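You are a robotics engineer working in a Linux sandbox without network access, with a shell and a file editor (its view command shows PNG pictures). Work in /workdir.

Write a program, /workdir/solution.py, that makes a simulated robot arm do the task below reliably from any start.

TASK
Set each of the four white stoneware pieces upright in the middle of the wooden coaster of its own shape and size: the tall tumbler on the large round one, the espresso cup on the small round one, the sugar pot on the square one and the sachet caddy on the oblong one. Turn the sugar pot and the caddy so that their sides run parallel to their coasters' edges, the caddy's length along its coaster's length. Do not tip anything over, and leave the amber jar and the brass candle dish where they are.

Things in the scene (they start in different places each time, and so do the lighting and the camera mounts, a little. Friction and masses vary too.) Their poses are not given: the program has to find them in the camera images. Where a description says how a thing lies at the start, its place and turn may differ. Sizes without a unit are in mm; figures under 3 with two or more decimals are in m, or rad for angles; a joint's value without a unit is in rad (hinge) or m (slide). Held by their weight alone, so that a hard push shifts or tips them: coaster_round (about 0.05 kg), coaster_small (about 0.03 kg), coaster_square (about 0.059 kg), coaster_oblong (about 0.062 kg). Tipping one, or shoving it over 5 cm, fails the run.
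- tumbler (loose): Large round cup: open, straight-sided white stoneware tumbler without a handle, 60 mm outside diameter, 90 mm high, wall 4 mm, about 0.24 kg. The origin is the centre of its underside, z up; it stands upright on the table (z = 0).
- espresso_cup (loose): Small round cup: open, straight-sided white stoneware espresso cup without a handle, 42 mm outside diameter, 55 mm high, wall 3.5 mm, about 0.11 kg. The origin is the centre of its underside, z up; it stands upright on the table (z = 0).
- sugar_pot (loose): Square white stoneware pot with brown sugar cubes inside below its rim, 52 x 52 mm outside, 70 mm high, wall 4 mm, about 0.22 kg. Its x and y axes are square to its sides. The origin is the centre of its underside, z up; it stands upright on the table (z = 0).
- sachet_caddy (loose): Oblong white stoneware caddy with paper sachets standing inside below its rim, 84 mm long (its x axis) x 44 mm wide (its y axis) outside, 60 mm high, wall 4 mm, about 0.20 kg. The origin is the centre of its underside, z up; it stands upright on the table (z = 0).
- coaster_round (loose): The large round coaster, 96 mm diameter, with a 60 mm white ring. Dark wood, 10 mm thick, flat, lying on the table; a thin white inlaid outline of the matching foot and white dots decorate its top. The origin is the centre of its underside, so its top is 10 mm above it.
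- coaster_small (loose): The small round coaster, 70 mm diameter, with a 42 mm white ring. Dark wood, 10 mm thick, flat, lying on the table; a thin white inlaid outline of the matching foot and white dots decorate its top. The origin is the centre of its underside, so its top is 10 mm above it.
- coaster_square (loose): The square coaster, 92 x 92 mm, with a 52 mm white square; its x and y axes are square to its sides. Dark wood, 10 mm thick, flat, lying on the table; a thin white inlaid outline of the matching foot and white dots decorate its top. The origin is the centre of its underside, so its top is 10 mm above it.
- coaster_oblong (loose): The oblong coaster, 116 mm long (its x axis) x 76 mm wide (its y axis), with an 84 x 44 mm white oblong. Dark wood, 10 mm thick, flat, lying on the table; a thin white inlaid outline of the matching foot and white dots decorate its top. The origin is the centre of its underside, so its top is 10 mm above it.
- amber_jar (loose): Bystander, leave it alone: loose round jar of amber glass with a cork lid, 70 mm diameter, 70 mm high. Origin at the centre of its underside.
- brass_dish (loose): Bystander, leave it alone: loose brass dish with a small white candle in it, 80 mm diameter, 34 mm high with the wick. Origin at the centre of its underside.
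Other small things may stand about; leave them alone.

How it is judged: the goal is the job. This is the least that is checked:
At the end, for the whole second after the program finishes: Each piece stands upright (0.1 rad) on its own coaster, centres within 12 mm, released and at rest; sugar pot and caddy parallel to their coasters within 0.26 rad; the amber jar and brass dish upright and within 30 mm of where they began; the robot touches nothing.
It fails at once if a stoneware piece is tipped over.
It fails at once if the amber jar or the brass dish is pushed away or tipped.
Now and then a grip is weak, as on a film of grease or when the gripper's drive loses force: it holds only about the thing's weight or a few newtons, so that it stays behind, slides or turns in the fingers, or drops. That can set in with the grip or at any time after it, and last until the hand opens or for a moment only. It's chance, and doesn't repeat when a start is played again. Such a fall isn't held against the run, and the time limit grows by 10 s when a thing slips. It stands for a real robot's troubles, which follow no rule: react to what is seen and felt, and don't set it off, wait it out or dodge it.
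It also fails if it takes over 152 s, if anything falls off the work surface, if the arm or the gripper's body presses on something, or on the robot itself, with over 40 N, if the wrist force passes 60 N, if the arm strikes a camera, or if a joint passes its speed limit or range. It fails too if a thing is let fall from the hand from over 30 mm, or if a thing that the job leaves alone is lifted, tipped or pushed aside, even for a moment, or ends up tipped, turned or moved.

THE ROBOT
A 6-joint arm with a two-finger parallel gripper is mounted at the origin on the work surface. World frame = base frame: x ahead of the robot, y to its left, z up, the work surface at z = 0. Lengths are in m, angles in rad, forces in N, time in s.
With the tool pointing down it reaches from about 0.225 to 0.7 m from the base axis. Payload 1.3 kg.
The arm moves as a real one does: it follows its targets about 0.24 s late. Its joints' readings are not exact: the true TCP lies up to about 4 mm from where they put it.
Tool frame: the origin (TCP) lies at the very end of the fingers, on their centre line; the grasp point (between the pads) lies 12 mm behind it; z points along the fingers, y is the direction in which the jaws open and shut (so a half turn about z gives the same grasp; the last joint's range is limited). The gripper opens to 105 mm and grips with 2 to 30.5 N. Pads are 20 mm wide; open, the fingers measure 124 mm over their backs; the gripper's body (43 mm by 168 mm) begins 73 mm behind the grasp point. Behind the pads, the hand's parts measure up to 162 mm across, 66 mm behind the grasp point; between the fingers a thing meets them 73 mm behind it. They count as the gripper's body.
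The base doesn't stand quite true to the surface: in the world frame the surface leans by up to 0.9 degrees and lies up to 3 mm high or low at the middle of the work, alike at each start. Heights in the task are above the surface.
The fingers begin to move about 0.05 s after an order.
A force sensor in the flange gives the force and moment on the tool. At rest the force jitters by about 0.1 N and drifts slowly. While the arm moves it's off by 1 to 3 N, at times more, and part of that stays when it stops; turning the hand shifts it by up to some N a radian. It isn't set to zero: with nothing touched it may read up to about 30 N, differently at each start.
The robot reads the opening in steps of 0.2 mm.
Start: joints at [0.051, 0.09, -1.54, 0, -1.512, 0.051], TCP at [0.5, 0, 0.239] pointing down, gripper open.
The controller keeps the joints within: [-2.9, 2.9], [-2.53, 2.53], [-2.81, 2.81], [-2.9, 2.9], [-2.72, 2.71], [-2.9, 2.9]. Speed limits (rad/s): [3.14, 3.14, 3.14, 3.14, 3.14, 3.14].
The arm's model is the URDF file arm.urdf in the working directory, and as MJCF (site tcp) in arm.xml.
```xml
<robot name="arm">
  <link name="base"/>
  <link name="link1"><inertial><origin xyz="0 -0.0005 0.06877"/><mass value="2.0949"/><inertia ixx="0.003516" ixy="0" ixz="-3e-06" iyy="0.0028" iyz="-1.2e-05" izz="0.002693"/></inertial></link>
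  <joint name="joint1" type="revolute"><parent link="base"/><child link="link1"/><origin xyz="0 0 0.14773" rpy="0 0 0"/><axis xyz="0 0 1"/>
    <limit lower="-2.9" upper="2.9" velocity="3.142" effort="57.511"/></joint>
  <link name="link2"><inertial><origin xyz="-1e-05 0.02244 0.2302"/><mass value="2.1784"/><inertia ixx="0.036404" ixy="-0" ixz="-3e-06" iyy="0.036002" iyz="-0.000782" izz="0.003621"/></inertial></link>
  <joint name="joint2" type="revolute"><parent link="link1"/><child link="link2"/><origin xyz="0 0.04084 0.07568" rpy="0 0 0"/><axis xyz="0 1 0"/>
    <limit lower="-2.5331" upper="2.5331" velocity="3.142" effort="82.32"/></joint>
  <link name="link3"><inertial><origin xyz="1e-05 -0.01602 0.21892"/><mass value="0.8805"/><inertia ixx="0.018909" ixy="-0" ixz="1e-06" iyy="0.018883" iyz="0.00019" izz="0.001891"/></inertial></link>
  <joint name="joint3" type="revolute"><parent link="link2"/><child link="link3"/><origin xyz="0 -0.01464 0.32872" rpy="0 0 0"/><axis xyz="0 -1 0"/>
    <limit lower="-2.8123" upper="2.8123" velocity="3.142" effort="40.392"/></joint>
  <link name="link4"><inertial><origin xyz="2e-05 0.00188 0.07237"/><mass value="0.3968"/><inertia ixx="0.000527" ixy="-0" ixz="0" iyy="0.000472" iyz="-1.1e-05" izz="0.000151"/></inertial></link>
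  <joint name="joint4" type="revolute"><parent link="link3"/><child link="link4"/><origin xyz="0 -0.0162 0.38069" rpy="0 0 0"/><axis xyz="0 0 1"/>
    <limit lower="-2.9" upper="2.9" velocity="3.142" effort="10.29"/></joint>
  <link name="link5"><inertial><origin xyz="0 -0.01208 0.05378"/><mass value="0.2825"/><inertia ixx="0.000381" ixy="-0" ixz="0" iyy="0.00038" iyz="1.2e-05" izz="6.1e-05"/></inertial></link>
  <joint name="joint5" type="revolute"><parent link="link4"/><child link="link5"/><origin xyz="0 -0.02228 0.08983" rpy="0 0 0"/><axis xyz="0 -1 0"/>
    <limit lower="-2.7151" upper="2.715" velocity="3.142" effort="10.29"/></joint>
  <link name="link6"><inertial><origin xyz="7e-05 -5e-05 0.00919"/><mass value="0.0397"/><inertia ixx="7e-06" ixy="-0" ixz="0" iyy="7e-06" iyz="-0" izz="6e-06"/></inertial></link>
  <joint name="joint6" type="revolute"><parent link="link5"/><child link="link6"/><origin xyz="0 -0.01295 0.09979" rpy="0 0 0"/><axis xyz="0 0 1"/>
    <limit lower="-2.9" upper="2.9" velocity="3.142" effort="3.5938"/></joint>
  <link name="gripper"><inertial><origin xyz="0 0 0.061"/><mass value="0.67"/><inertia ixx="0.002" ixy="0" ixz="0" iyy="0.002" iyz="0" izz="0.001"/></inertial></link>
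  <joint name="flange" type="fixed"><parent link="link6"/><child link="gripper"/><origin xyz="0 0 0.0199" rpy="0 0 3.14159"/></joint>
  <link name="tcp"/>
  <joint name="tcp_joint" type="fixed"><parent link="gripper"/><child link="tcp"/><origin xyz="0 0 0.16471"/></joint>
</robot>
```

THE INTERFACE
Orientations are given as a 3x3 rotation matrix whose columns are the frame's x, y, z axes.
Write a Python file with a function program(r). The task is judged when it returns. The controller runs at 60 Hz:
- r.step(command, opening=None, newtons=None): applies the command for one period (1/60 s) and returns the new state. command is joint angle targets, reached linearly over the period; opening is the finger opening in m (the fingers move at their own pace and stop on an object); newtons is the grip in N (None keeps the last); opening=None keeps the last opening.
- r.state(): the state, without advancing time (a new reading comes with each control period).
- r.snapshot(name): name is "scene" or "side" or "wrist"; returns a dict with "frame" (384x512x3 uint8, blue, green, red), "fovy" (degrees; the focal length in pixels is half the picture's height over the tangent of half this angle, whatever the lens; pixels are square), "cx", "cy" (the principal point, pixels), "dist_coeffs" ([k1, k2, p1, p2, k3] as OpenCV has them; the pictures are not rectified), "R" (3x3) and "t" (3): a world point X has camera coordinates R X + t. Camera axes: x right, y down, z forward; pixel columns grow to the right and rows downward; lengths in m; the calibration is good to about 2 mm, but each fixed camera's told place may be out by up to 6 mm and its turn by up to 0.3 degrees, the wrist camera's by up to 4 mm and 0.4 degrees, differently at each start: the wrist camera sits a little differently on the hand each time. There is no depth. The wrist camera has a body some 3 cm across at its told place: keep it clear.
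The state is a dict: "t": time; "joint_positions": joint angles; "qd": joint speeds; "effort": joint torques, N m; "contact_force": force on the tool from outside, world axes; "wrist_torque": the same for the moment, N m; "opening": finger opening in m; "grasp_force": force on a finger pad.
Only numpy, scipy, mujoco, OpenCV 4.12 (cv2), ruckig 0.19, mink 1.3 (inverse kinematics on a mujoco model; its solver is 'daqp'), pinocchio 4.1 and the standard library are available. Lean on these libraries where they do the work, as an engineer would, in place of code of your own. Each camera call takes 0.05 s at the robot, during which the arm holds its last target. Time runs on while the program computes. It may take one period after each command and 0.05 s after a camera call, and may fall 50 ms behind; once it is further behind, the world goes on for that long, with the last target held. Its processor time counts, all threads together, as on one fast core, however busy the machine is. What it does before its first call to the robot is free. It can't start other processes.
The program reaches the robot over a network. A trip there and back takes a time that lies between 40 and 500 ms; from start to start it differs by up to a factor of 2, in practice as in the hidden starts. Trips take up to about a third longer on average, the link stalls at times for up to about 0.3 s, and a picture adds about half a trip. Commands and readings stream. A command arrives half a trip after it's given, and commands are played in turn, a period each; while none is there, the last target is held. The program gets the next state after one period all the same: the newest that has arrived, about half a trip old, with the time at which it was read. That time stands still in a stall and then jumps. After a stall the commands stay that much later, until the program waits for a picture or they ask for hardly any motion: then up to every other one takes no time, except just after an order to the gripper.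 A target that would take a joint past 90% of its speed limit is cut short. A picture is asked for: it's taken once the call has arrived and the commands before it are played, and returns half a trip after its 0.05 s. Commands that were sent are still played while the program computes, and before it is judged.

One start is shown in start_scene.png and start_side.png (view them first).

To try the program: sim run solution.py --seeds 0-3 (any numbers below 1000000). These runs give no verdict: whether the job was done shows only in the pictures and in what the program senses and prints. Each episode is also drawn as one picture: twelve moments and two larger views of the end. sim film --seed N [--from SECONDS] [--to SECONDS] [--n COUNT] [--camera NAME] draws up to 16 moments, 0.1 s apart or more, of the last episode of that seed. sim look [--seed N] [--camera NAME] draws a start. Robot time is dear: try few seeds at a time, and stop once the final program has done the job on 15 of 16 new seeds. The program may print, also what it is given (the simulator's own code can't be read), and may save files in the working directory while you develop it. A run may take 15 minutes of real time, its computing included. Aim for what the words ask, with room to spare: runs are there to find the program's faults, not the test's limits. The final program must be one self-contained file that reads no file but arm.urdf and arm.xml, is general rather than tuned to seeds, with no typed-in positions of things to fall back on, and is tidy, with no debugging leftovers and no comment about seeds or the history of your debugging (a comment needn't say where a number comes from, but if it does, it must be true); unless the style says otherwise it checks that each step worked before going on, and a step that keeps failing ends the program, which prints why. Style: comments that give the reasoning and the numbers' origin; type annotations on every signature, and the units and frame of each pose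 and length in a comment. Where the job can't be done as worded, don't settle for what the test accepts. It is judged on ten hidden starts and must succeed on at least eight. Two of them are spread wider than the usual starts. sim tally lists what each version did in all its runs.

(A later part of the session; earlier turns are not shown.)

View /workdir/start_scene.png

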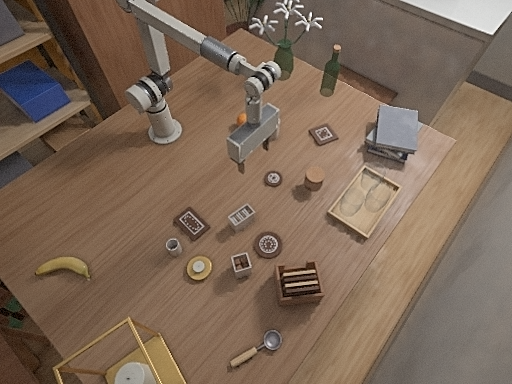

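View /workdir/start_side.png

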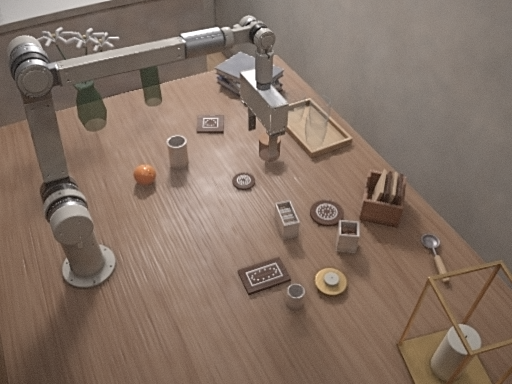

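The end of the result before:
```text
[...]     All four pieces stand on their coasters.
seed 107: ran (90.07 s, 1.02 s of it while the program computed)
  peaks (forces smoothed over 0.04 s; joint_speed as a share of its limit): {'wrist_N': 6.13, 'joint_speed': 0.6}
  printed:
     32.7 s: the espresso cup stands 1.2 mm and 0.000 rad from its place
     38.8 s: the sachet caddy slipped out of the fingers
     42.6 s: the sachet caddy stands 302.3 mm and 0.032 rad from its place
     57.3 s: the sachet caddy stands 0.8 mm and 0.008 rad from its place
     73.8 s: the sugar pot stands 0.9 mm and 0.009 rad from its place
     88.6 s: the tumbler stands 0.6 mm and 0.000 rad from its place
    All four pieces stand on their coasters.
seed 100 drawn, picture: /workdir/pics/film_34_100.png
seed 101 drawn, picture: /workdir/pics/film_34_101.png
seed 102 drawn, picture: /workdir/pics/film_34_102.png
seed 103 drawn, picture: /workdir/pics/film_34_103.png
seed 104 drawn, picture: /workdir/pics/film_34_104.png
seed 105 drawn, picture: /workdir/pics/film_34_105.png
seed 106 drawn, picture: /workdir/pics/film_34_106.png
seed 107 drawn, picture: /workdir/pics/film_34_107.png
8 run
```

```bash
cd /workdir; python - <<'E'
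import cv2,numpy as np,glob
F=sorted(glob.glob('pics/film_34_*.png')); T=[]
for f in F:
    im=cv2.imread(f); T.append(np.hstack([cv2.resize(im[0:225,0:300],None,fx=2,fy=2,interpolation=cv2.INTER_CUBIC)[:, 100:500],cv2.resize(im[450:675,900:1200],None,fx=2,fy=2,interpolation=cv2.INTER_CUBIC)[:,100:500],im[675:1125,600:1200]]))
cv2.imwrite('/tmp/e1.png',np.vstack(T[:4])); cv2.imwrite('/tmp/e2.png',np.vstack(T[4:]))
E
sim run solution.py --seeds 108-115
```

View /tmp/e1.png

View /tmp/e2.png

```text
seed 108: ran (104.38 s, 2.56 s of it while the program computed)
  peaks (forces smoothed over 0.04 s; joint_speed as a share of its limit): {'wrist_N': 5.81, 'joint_speed': 0.6}
  printed:
     54.4 s: the espresso cup stands 1.8 mm and 0.000 rad from its place
     71.2 s: the sachet caddy stands 0.3 mm and 0.009 rad from its place
     86.0 s: the sugar pot stands 0.3 mm and 0.017 rad from its place
    102.8 s: the tumbler stands 0.8 mm and 0.000 rad from its place
    All four pieces stand on their coasters.
seed 109: ran (94.58 s, 1.19 s of it while the program computed)
  peaks (forces smoothed over 0.04 s; joint_speed as a share of its limit): {'wrist_N': 5.71, 'joint_speed': 0.61}
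  printed:
     21.4 s: the espresso cup slipped out of the fingers
     25.3 s: the espresso cup stands 222.4 mm and 0.000 rad from its place
     41.6 s: the espresso cup stands 2.5 mm and 0.000 rad from its place
     58.8 s: the sachet caddy stands 0.4 mm and 0.005 rad from its place
     76.3 s: the sugar pot stands 0.7 mm and 0.012 rad from its place
     93.0 s: the tumbler stands 0.6 mm and 0.000 rad from its place
    All four pieces stand on their coasters.
seed 110: ran (84.53 s, 0.63 s of it while the program computed)
  peaks (forces smoothed over 0.04 s; joint_speed as a share of its limit): {'wrist_N': 6.01, 'joint_speed': 0.63}
  printed:
     30.9 s: the espresso cup stands 0.5 mm and 0.000 rad from its place
     47.7 s: the sachet caddy stands 0.5 mm and 0.008 rad from its place
     62.9 s: the sugar pot stands 0.4 mm and 0.004 rad from its place
     82.9 s: the tumbler stands 1.6 mm and 0.000 rad from its place
    All four pieces stand on their coasters.
seed 111: ran (113.5 s, 2.86 s of it while the program computed)
  peaks (forces smoothed over 0.04 s; joint_speed as a share of its limit): {'wrist_N': 6.26, 'joint_speed': 0.61}
  printed:
     48.8 s: the espresso cup stands 1.7 mm and 0.000 rad from its place
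     68.5 s: the sachet caddy stands 1.9 mm and 0.011 rad from its place
     86.4 s: the sugar pot stands 2.6 mm and 0.021 rad from its place
     92.6 s: the tumbler slipped out of the fingers
     96.3 s: the tumbler stands 311.5 mm and 0.000 rad from its place
    111.9 s: the tumbler stands 0.2 mm and 0.000 rad from its place
    All four pieces stand on their coasters.
seed 112: ran (88.34 s, 1.02 s of it while the program computed)
  peaks (forces smoothed over 0.04 s; joint_speed as a share of its limit): {'wrist_N': 6.21, 'joint_speed': 0.61}
  printed:
     35.0 s: the espresso cup stands 1.9 mm and 0.000 rad from its place
     53.4 s: the sachet caddy stands 0.8 mm and 0.008 rad from its place
     69.8 s: the sugar pot stands 0.6 mm and 0.002 rad from its place
     86.7 s: the tumbler stands 0.8 mm and 0.000 rad from its place
    All four pieces stand on their coasters.
seed 113: ran (81.41 s, 0.9 s of it while the program computed)
  peaks (forces smoothed over 0.04 s; joint_speed as a share of its limit): {'wrist_N': 5.57, 'joint_speed': 0.64}
  printed:
     30.3 s: the espresso cup stands 1.0 mm and 0.000 rad from its place
     47.1 s: the sachet caddy stands 0.8 mm and 0.000 rad from its place
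     63.9 s: the sugar pot stands 0.1 mm and 0.002 rad from its place
     79.9 s: the tumbler stands 0.7 mm and 0.000 rad from its place
    All four pieces stand on their coasters.
seed 114: ran (79.32 s, 0.97 s of it while the program computed)
  peaks (forces smoothed over 0.04 s; joint_speed as a share of its limit): {'wrist_N': 8.19, 'joint_speed': 0.62}
  printed:
     30.5 s: the espresso cup stands 2.1 mm and 0.000 rad from its place
     45.1 s: the sachet caddy stands 0.9 mm and 0.000 rad from its place
     61.3 s: the sugar pot stands 1.6 mm and 0.013 rad from its place
     77.8 s: the tumbler stands 1.2 mm and 0.000 rad from its place
    All four pieces stand on their coasters.
seed 115: ran (78.62 s, 1.04 s of it while the program computed)
  peaks (forces smoothed over 0.04 s; joint_speed as a share of its limit): {'wrist_N': 5.75, 'joint_speed': 0.61}
  printed:
     32.2 s: the espresso cup stands 0.9 mm and 0.000 rad from its place
     47.2 s: the sachet caddy stands 1.1 mm and 0.003 rad from its place
     61.5 s: the sugar pot stands 0.6 mm and 0.008 rad from its place
     77.1 s: the tumbler stands 1.0 mm and 0.000 rad from its place
    All four pieces stand on their coasters.
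seed 108 drawn, picture: /workdir/pics/film_42_108.png
seed 109 drawn, picture: /workdir/pics/film_42_109.png
seed 110 drawn, picture: /workdir/pics/film_42_110.png
seed 111 drawn, picture: /workdir/pics/film_42_111.png
seed 112 drawn, picture: /workdir/pics/film_42_112.png
seed 113 drawn, picture: /workdir/pics/film_42_113.png
seed 114 drawn, picture: /workdir/pics/film_42_114.png
seed 115 drawn, picture: /workdir/pics/film_42_115.png
8 run
```

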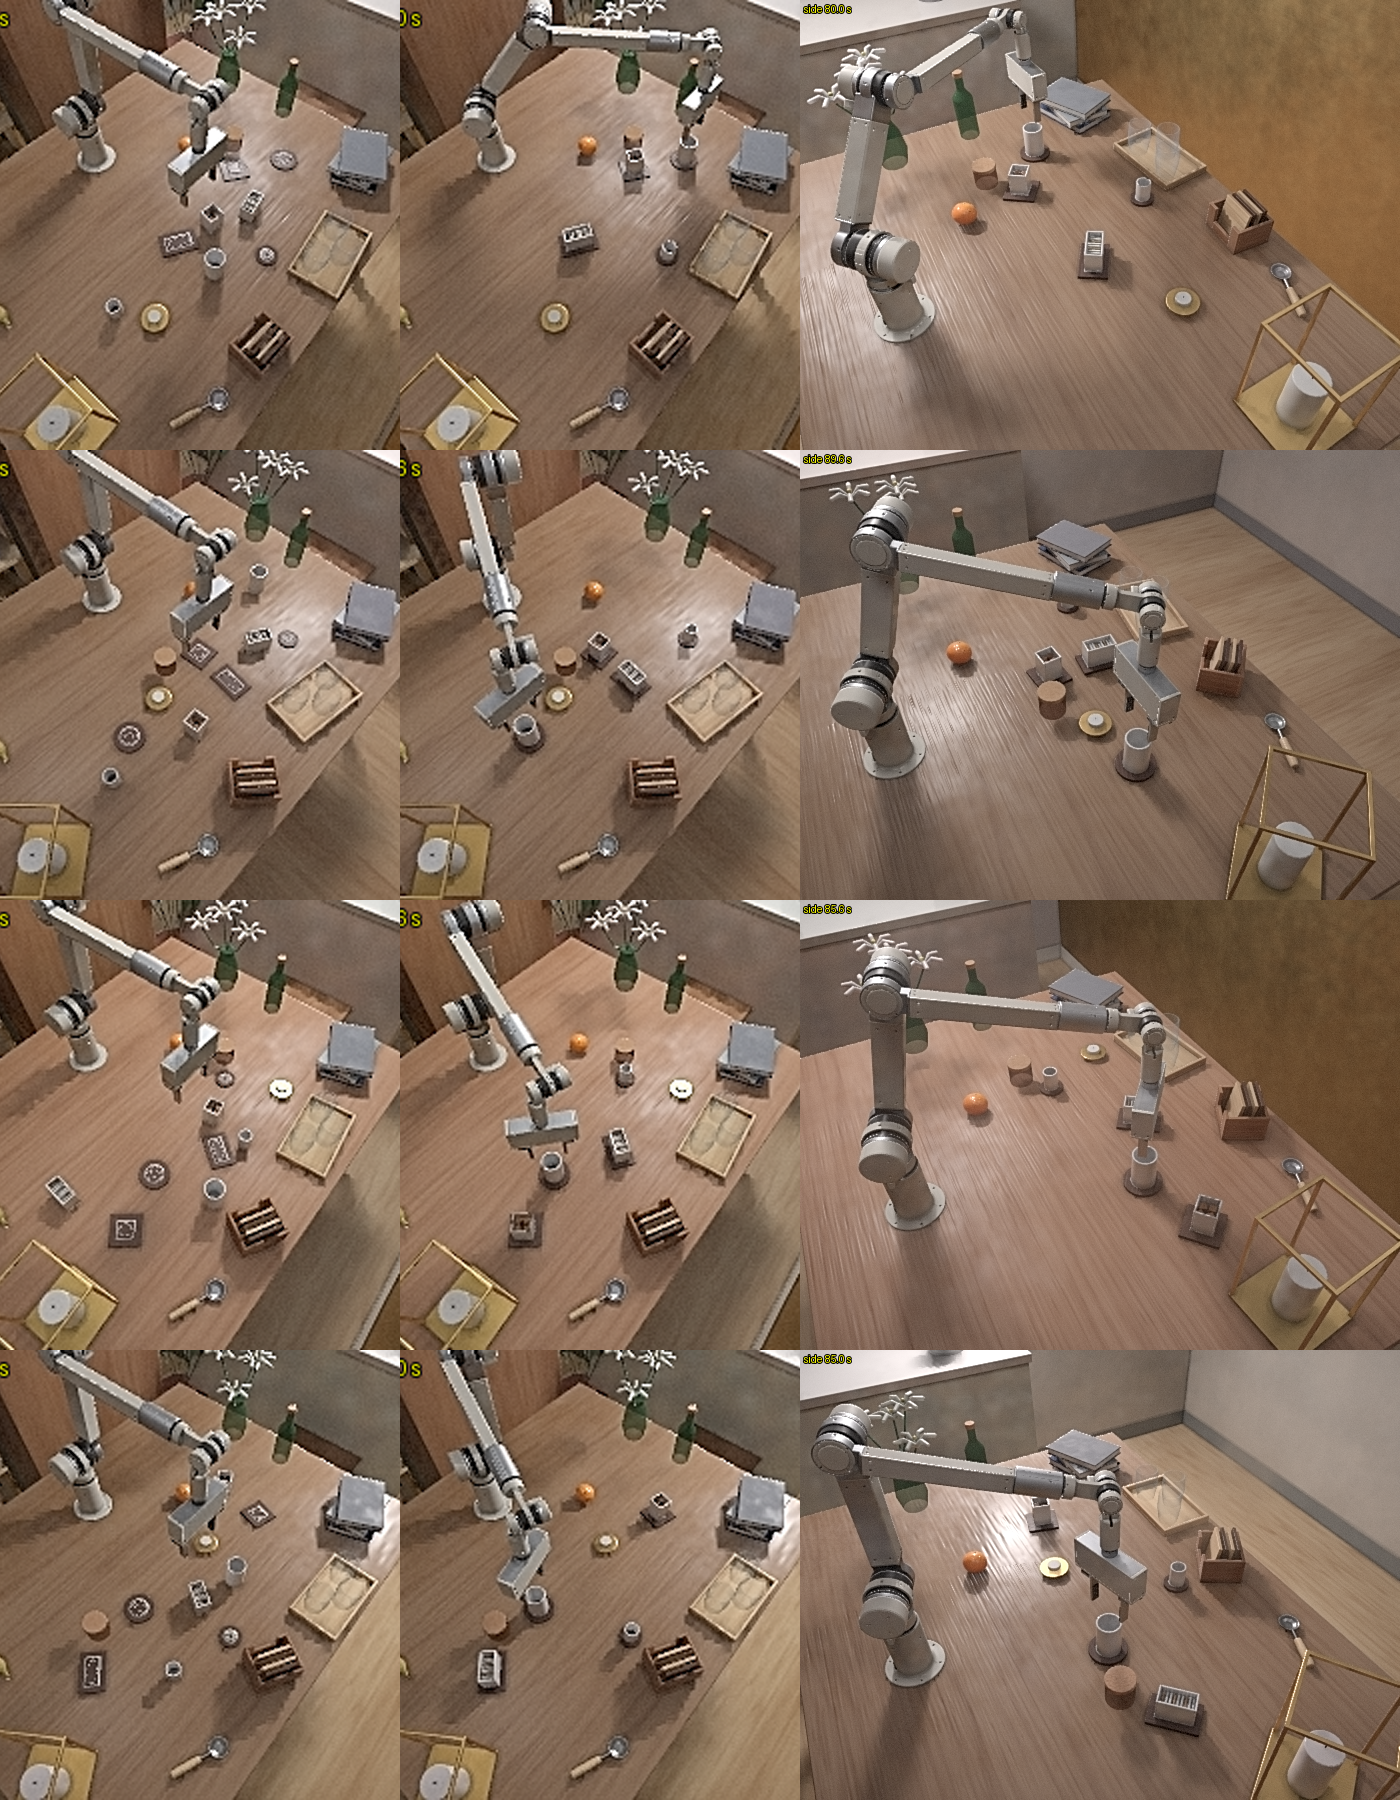

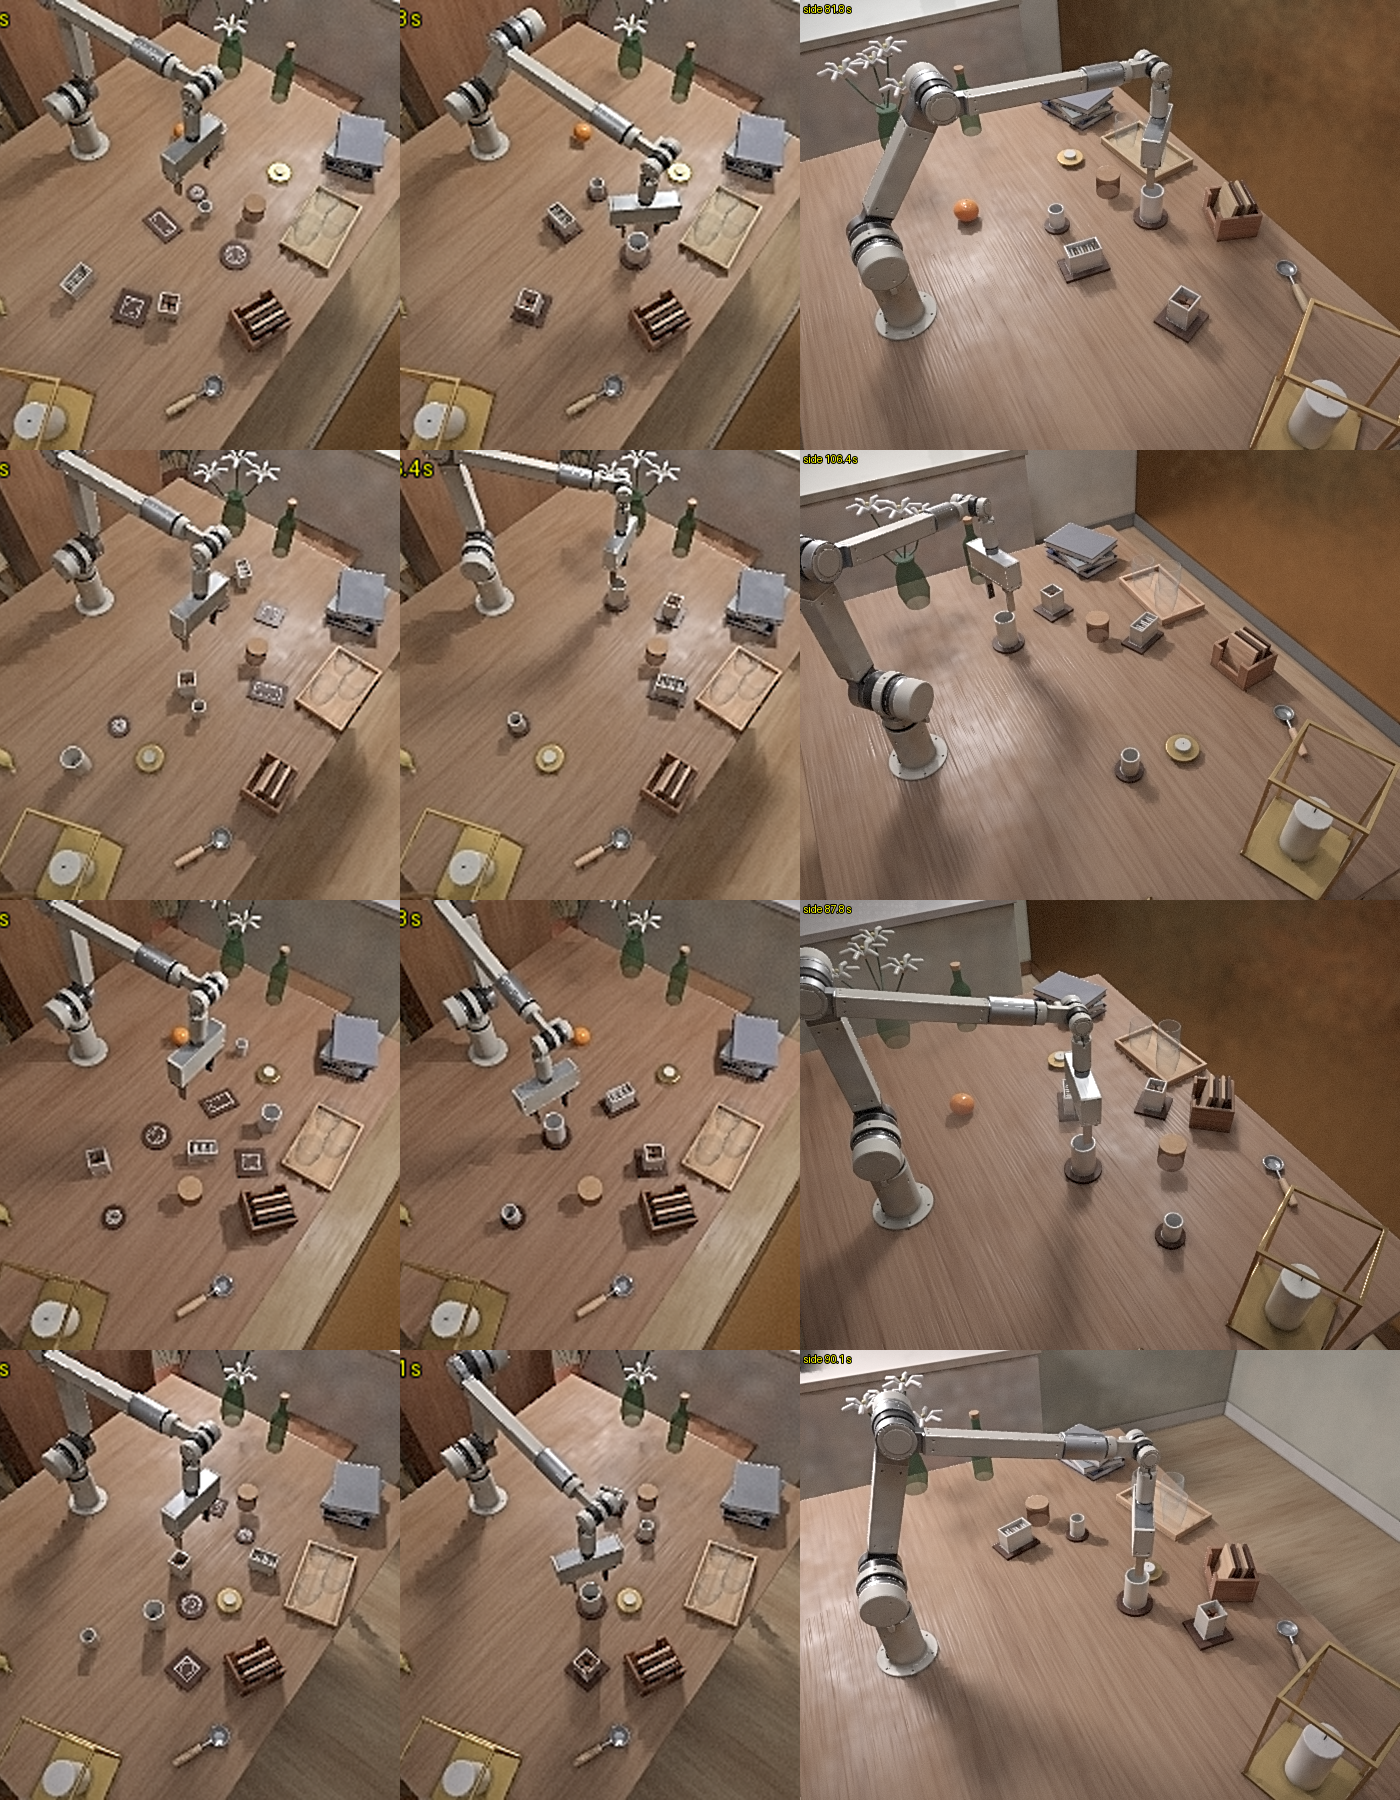

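```bash
cd /workdir; python - <<'E'
import cv2,numpy as np,glob
F=sorted(glob.glob('pics/film_42_*.png')); T=[]
for f in F:
    im=cv2.imread(f); T.append(np.hstack([cv2.resize(im[0:225,0:300],None,fx=2,fy=2,interpolation=cv2.INTER_CUBIC)[:, 100:500],cv2.resize(im[450:675,900:1200],None,fx=2,fy=2,interpolation=cv2.INTER_CUBIC)[:,100:500],im[675:1125,600:1200]]))
cv2.imwrite('/tmp/e1.png',np.vstack(T[:4])); cv2.imwrite('/tmp/e2.png',np.vstack(T[4:]))
E
sim film --seed 108 --from 0 --to 16 --n 9 --camera wrist; sim film --seed 111 --from 0 --to 15 --n 9 --camera wrist; sim tally solution.py
```

View /tmp/e1.png

View /tmp/e2.png

```text
picture: /workdir/pics/part_0_108.png
picture: /workdir/pics/part_1_111.png
version 1, dev/probe.py: 1 runs, on seeds 1; peak wrist force 0 N, highest fall 0 mm, largest shift of a thing to be left alone 0 mm
version 2, dev/collect.py: 4 runs, on seeds 1-4; peak wrist force 1 N, highest fall 0 mm, largest shift of a thing to be left alone 0 mm
version 3, dev/collect2.py: 4 runs, on seeds 5-8; peak wrist force 1 N, highest fall 0 mm, largest shift of a thing to be left alone 0 mm
version 4, dev/dbg.py: 2 runs, on seeds 0-1; peak wrist force 12 N, highest fall 0 mm, largest shift of a thing to be left alone 0 mm
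version 5, dev/dbg.py: 4 runs, on seeds 1-4; peak wrist force 7 N, highest fall 0 mm, largest shift of a thing to be left alone 0 mm
version 6, dev/inj1.py: 2 runs, on seeds 5-6; peak wrist force 2 N, highest fall 17 mm, largest shift of a thing to be left alone 0 mm
version 7, dev/inj2.py: 2 runs, on seeds 7-8; peak wrist force 4 N, highest fall 18 mm, largest shift of a thing to be left alone 0 mm
version 8, dev/inj2.py: 1 runs, on seeds 10; peak wrist force 6 N, highest fall 24 mm, largest shift of a thing to be left alone 0 mm
version 9, dev/inj1.py: 1 runs, on seeds 9; peak wrist force 6 N, highest fall 20 mm, largest shift of a thing to be left alone 0 mm
version 10, dev/dbg.py: 4 runs, on seeds 11-14; peak wrist force 10 N, highest fall 0 mm, largest shift of a thing to be left alone 0 mm
version 11, dev/inj3.py: 1 runs, on seeds 15; peak wrist force 6 N, highest fall 0 mm, largest shift of a thing to be left alone 0 mm
version 12, solution.py as it stands: 16 runs, on seeds 100-115; peak wrist force 8 N, highest fall 0 mm, largest shift of a thing to be left alone 0 mm
```

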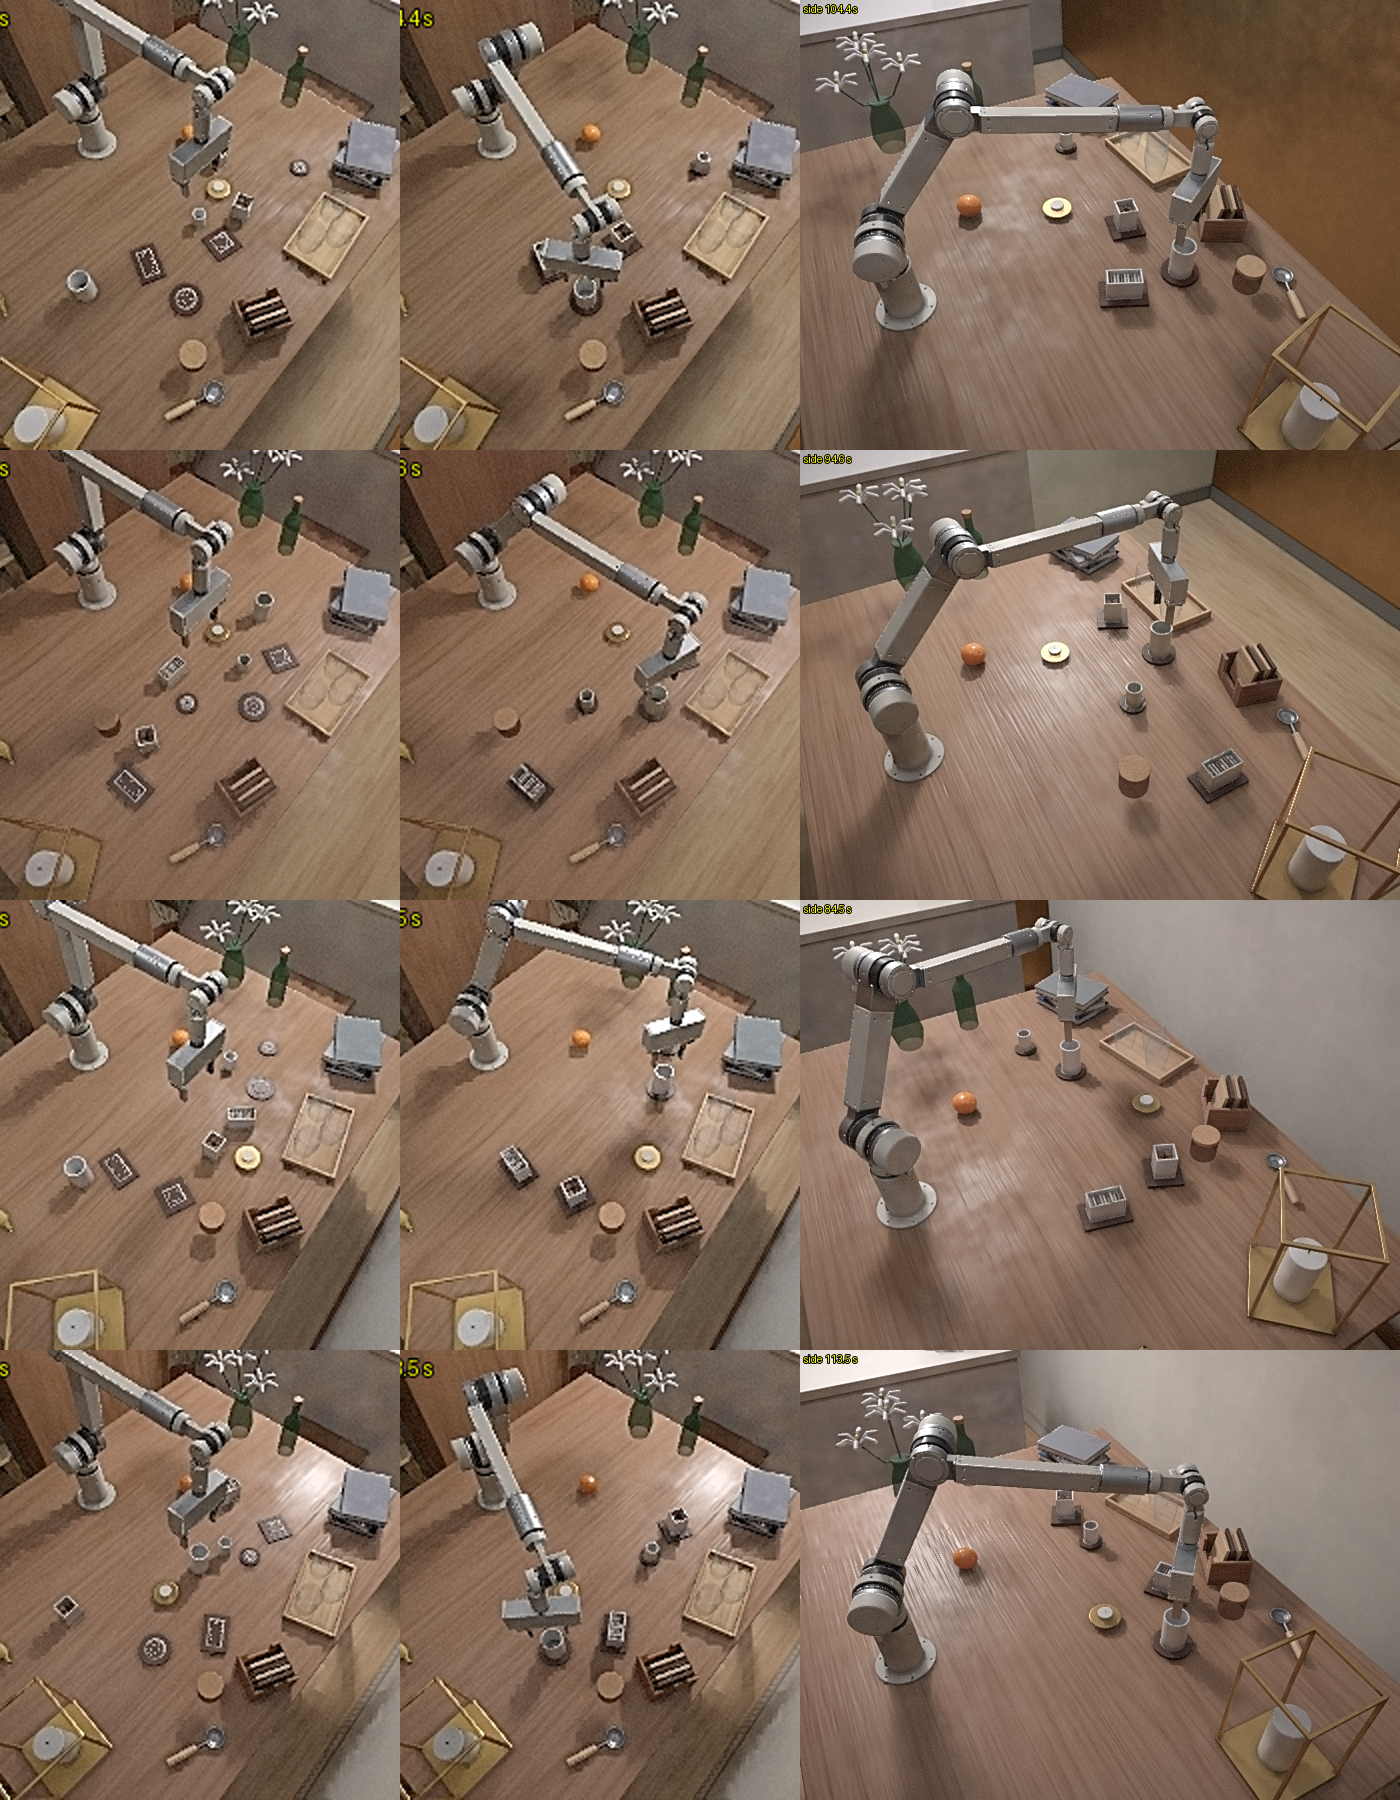

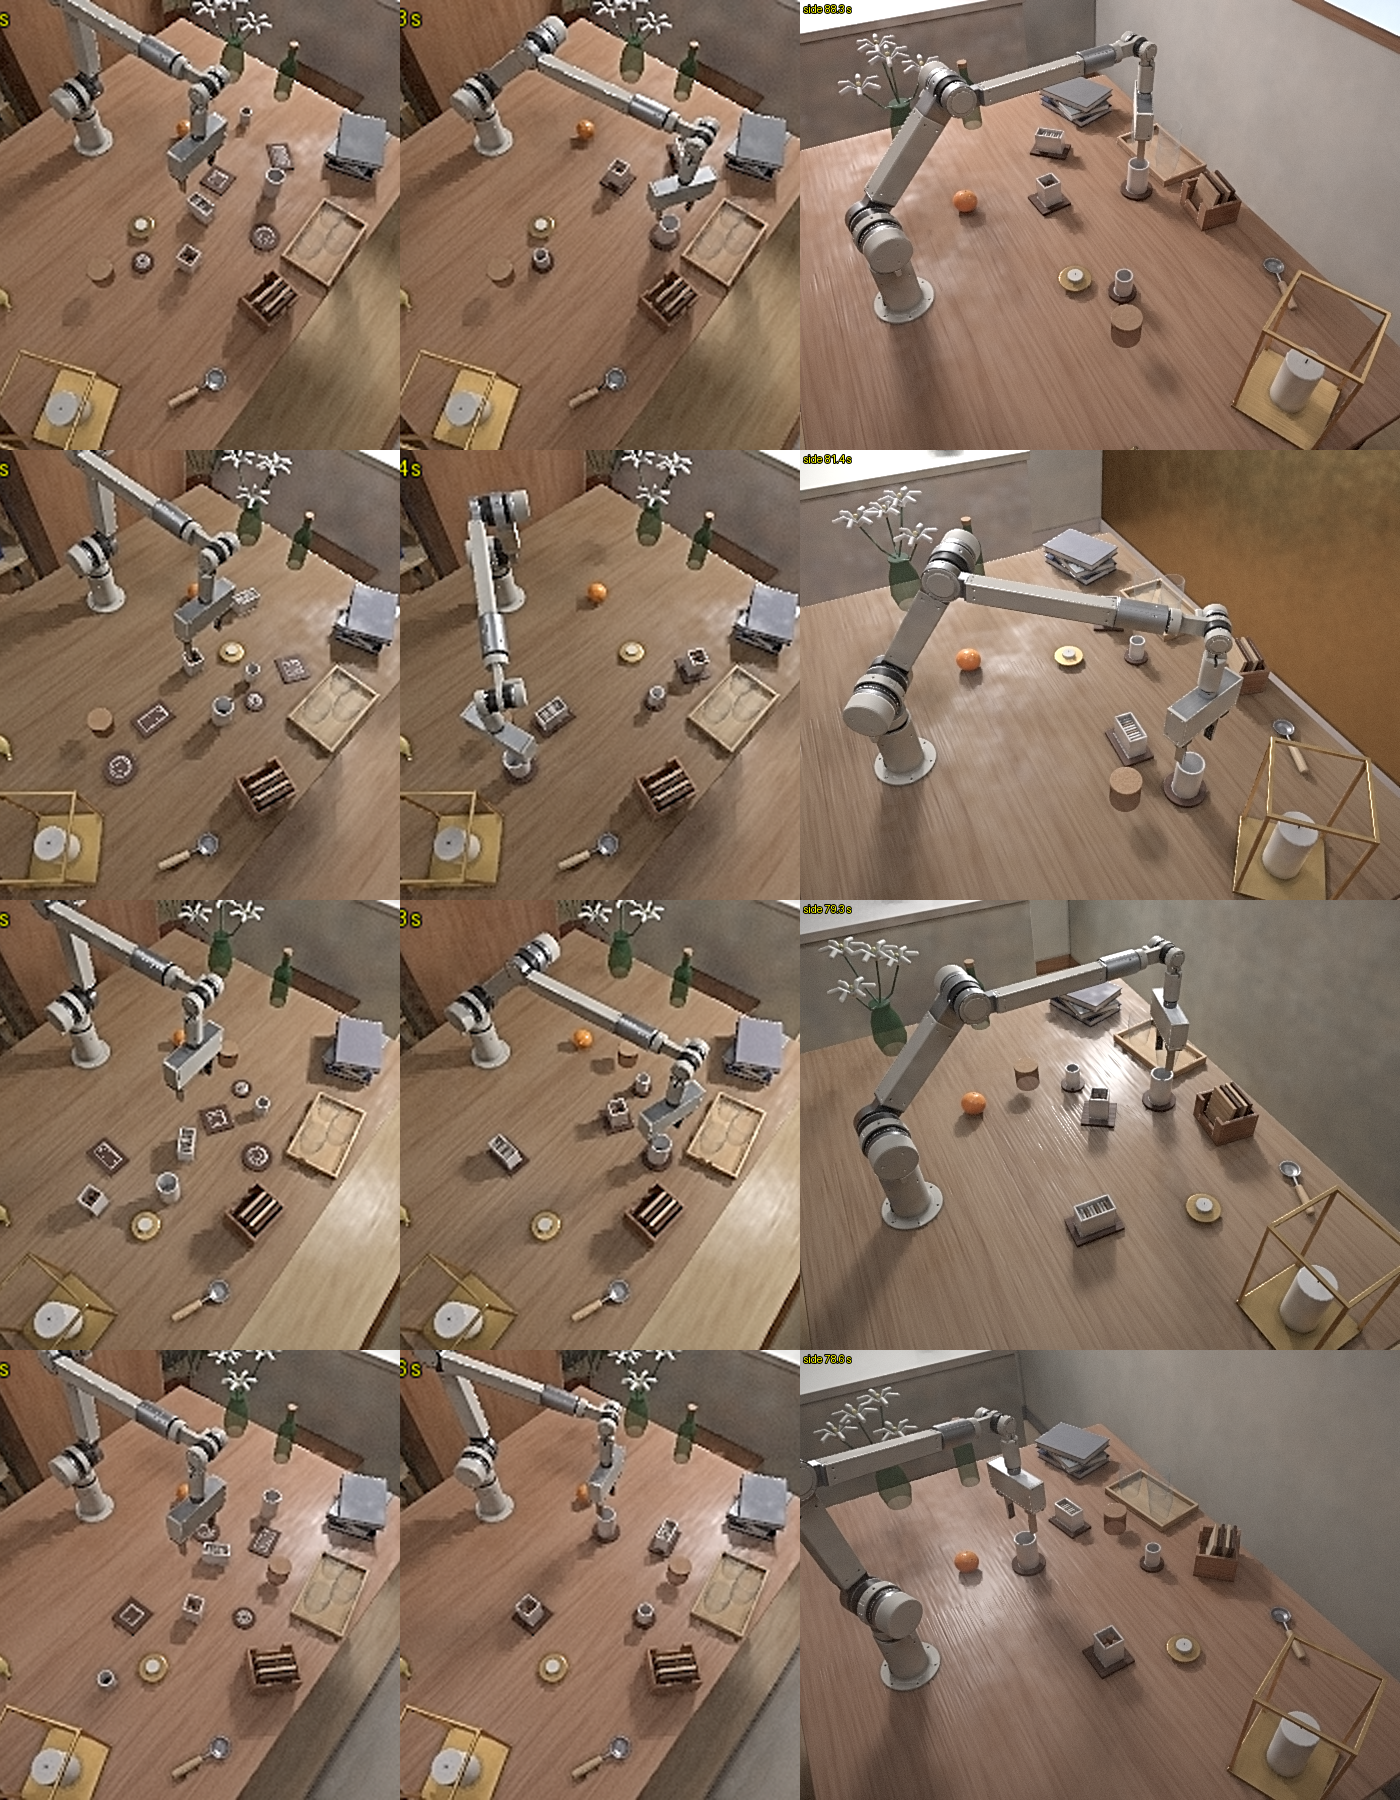

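View /workdir/pics/part_0_108.png

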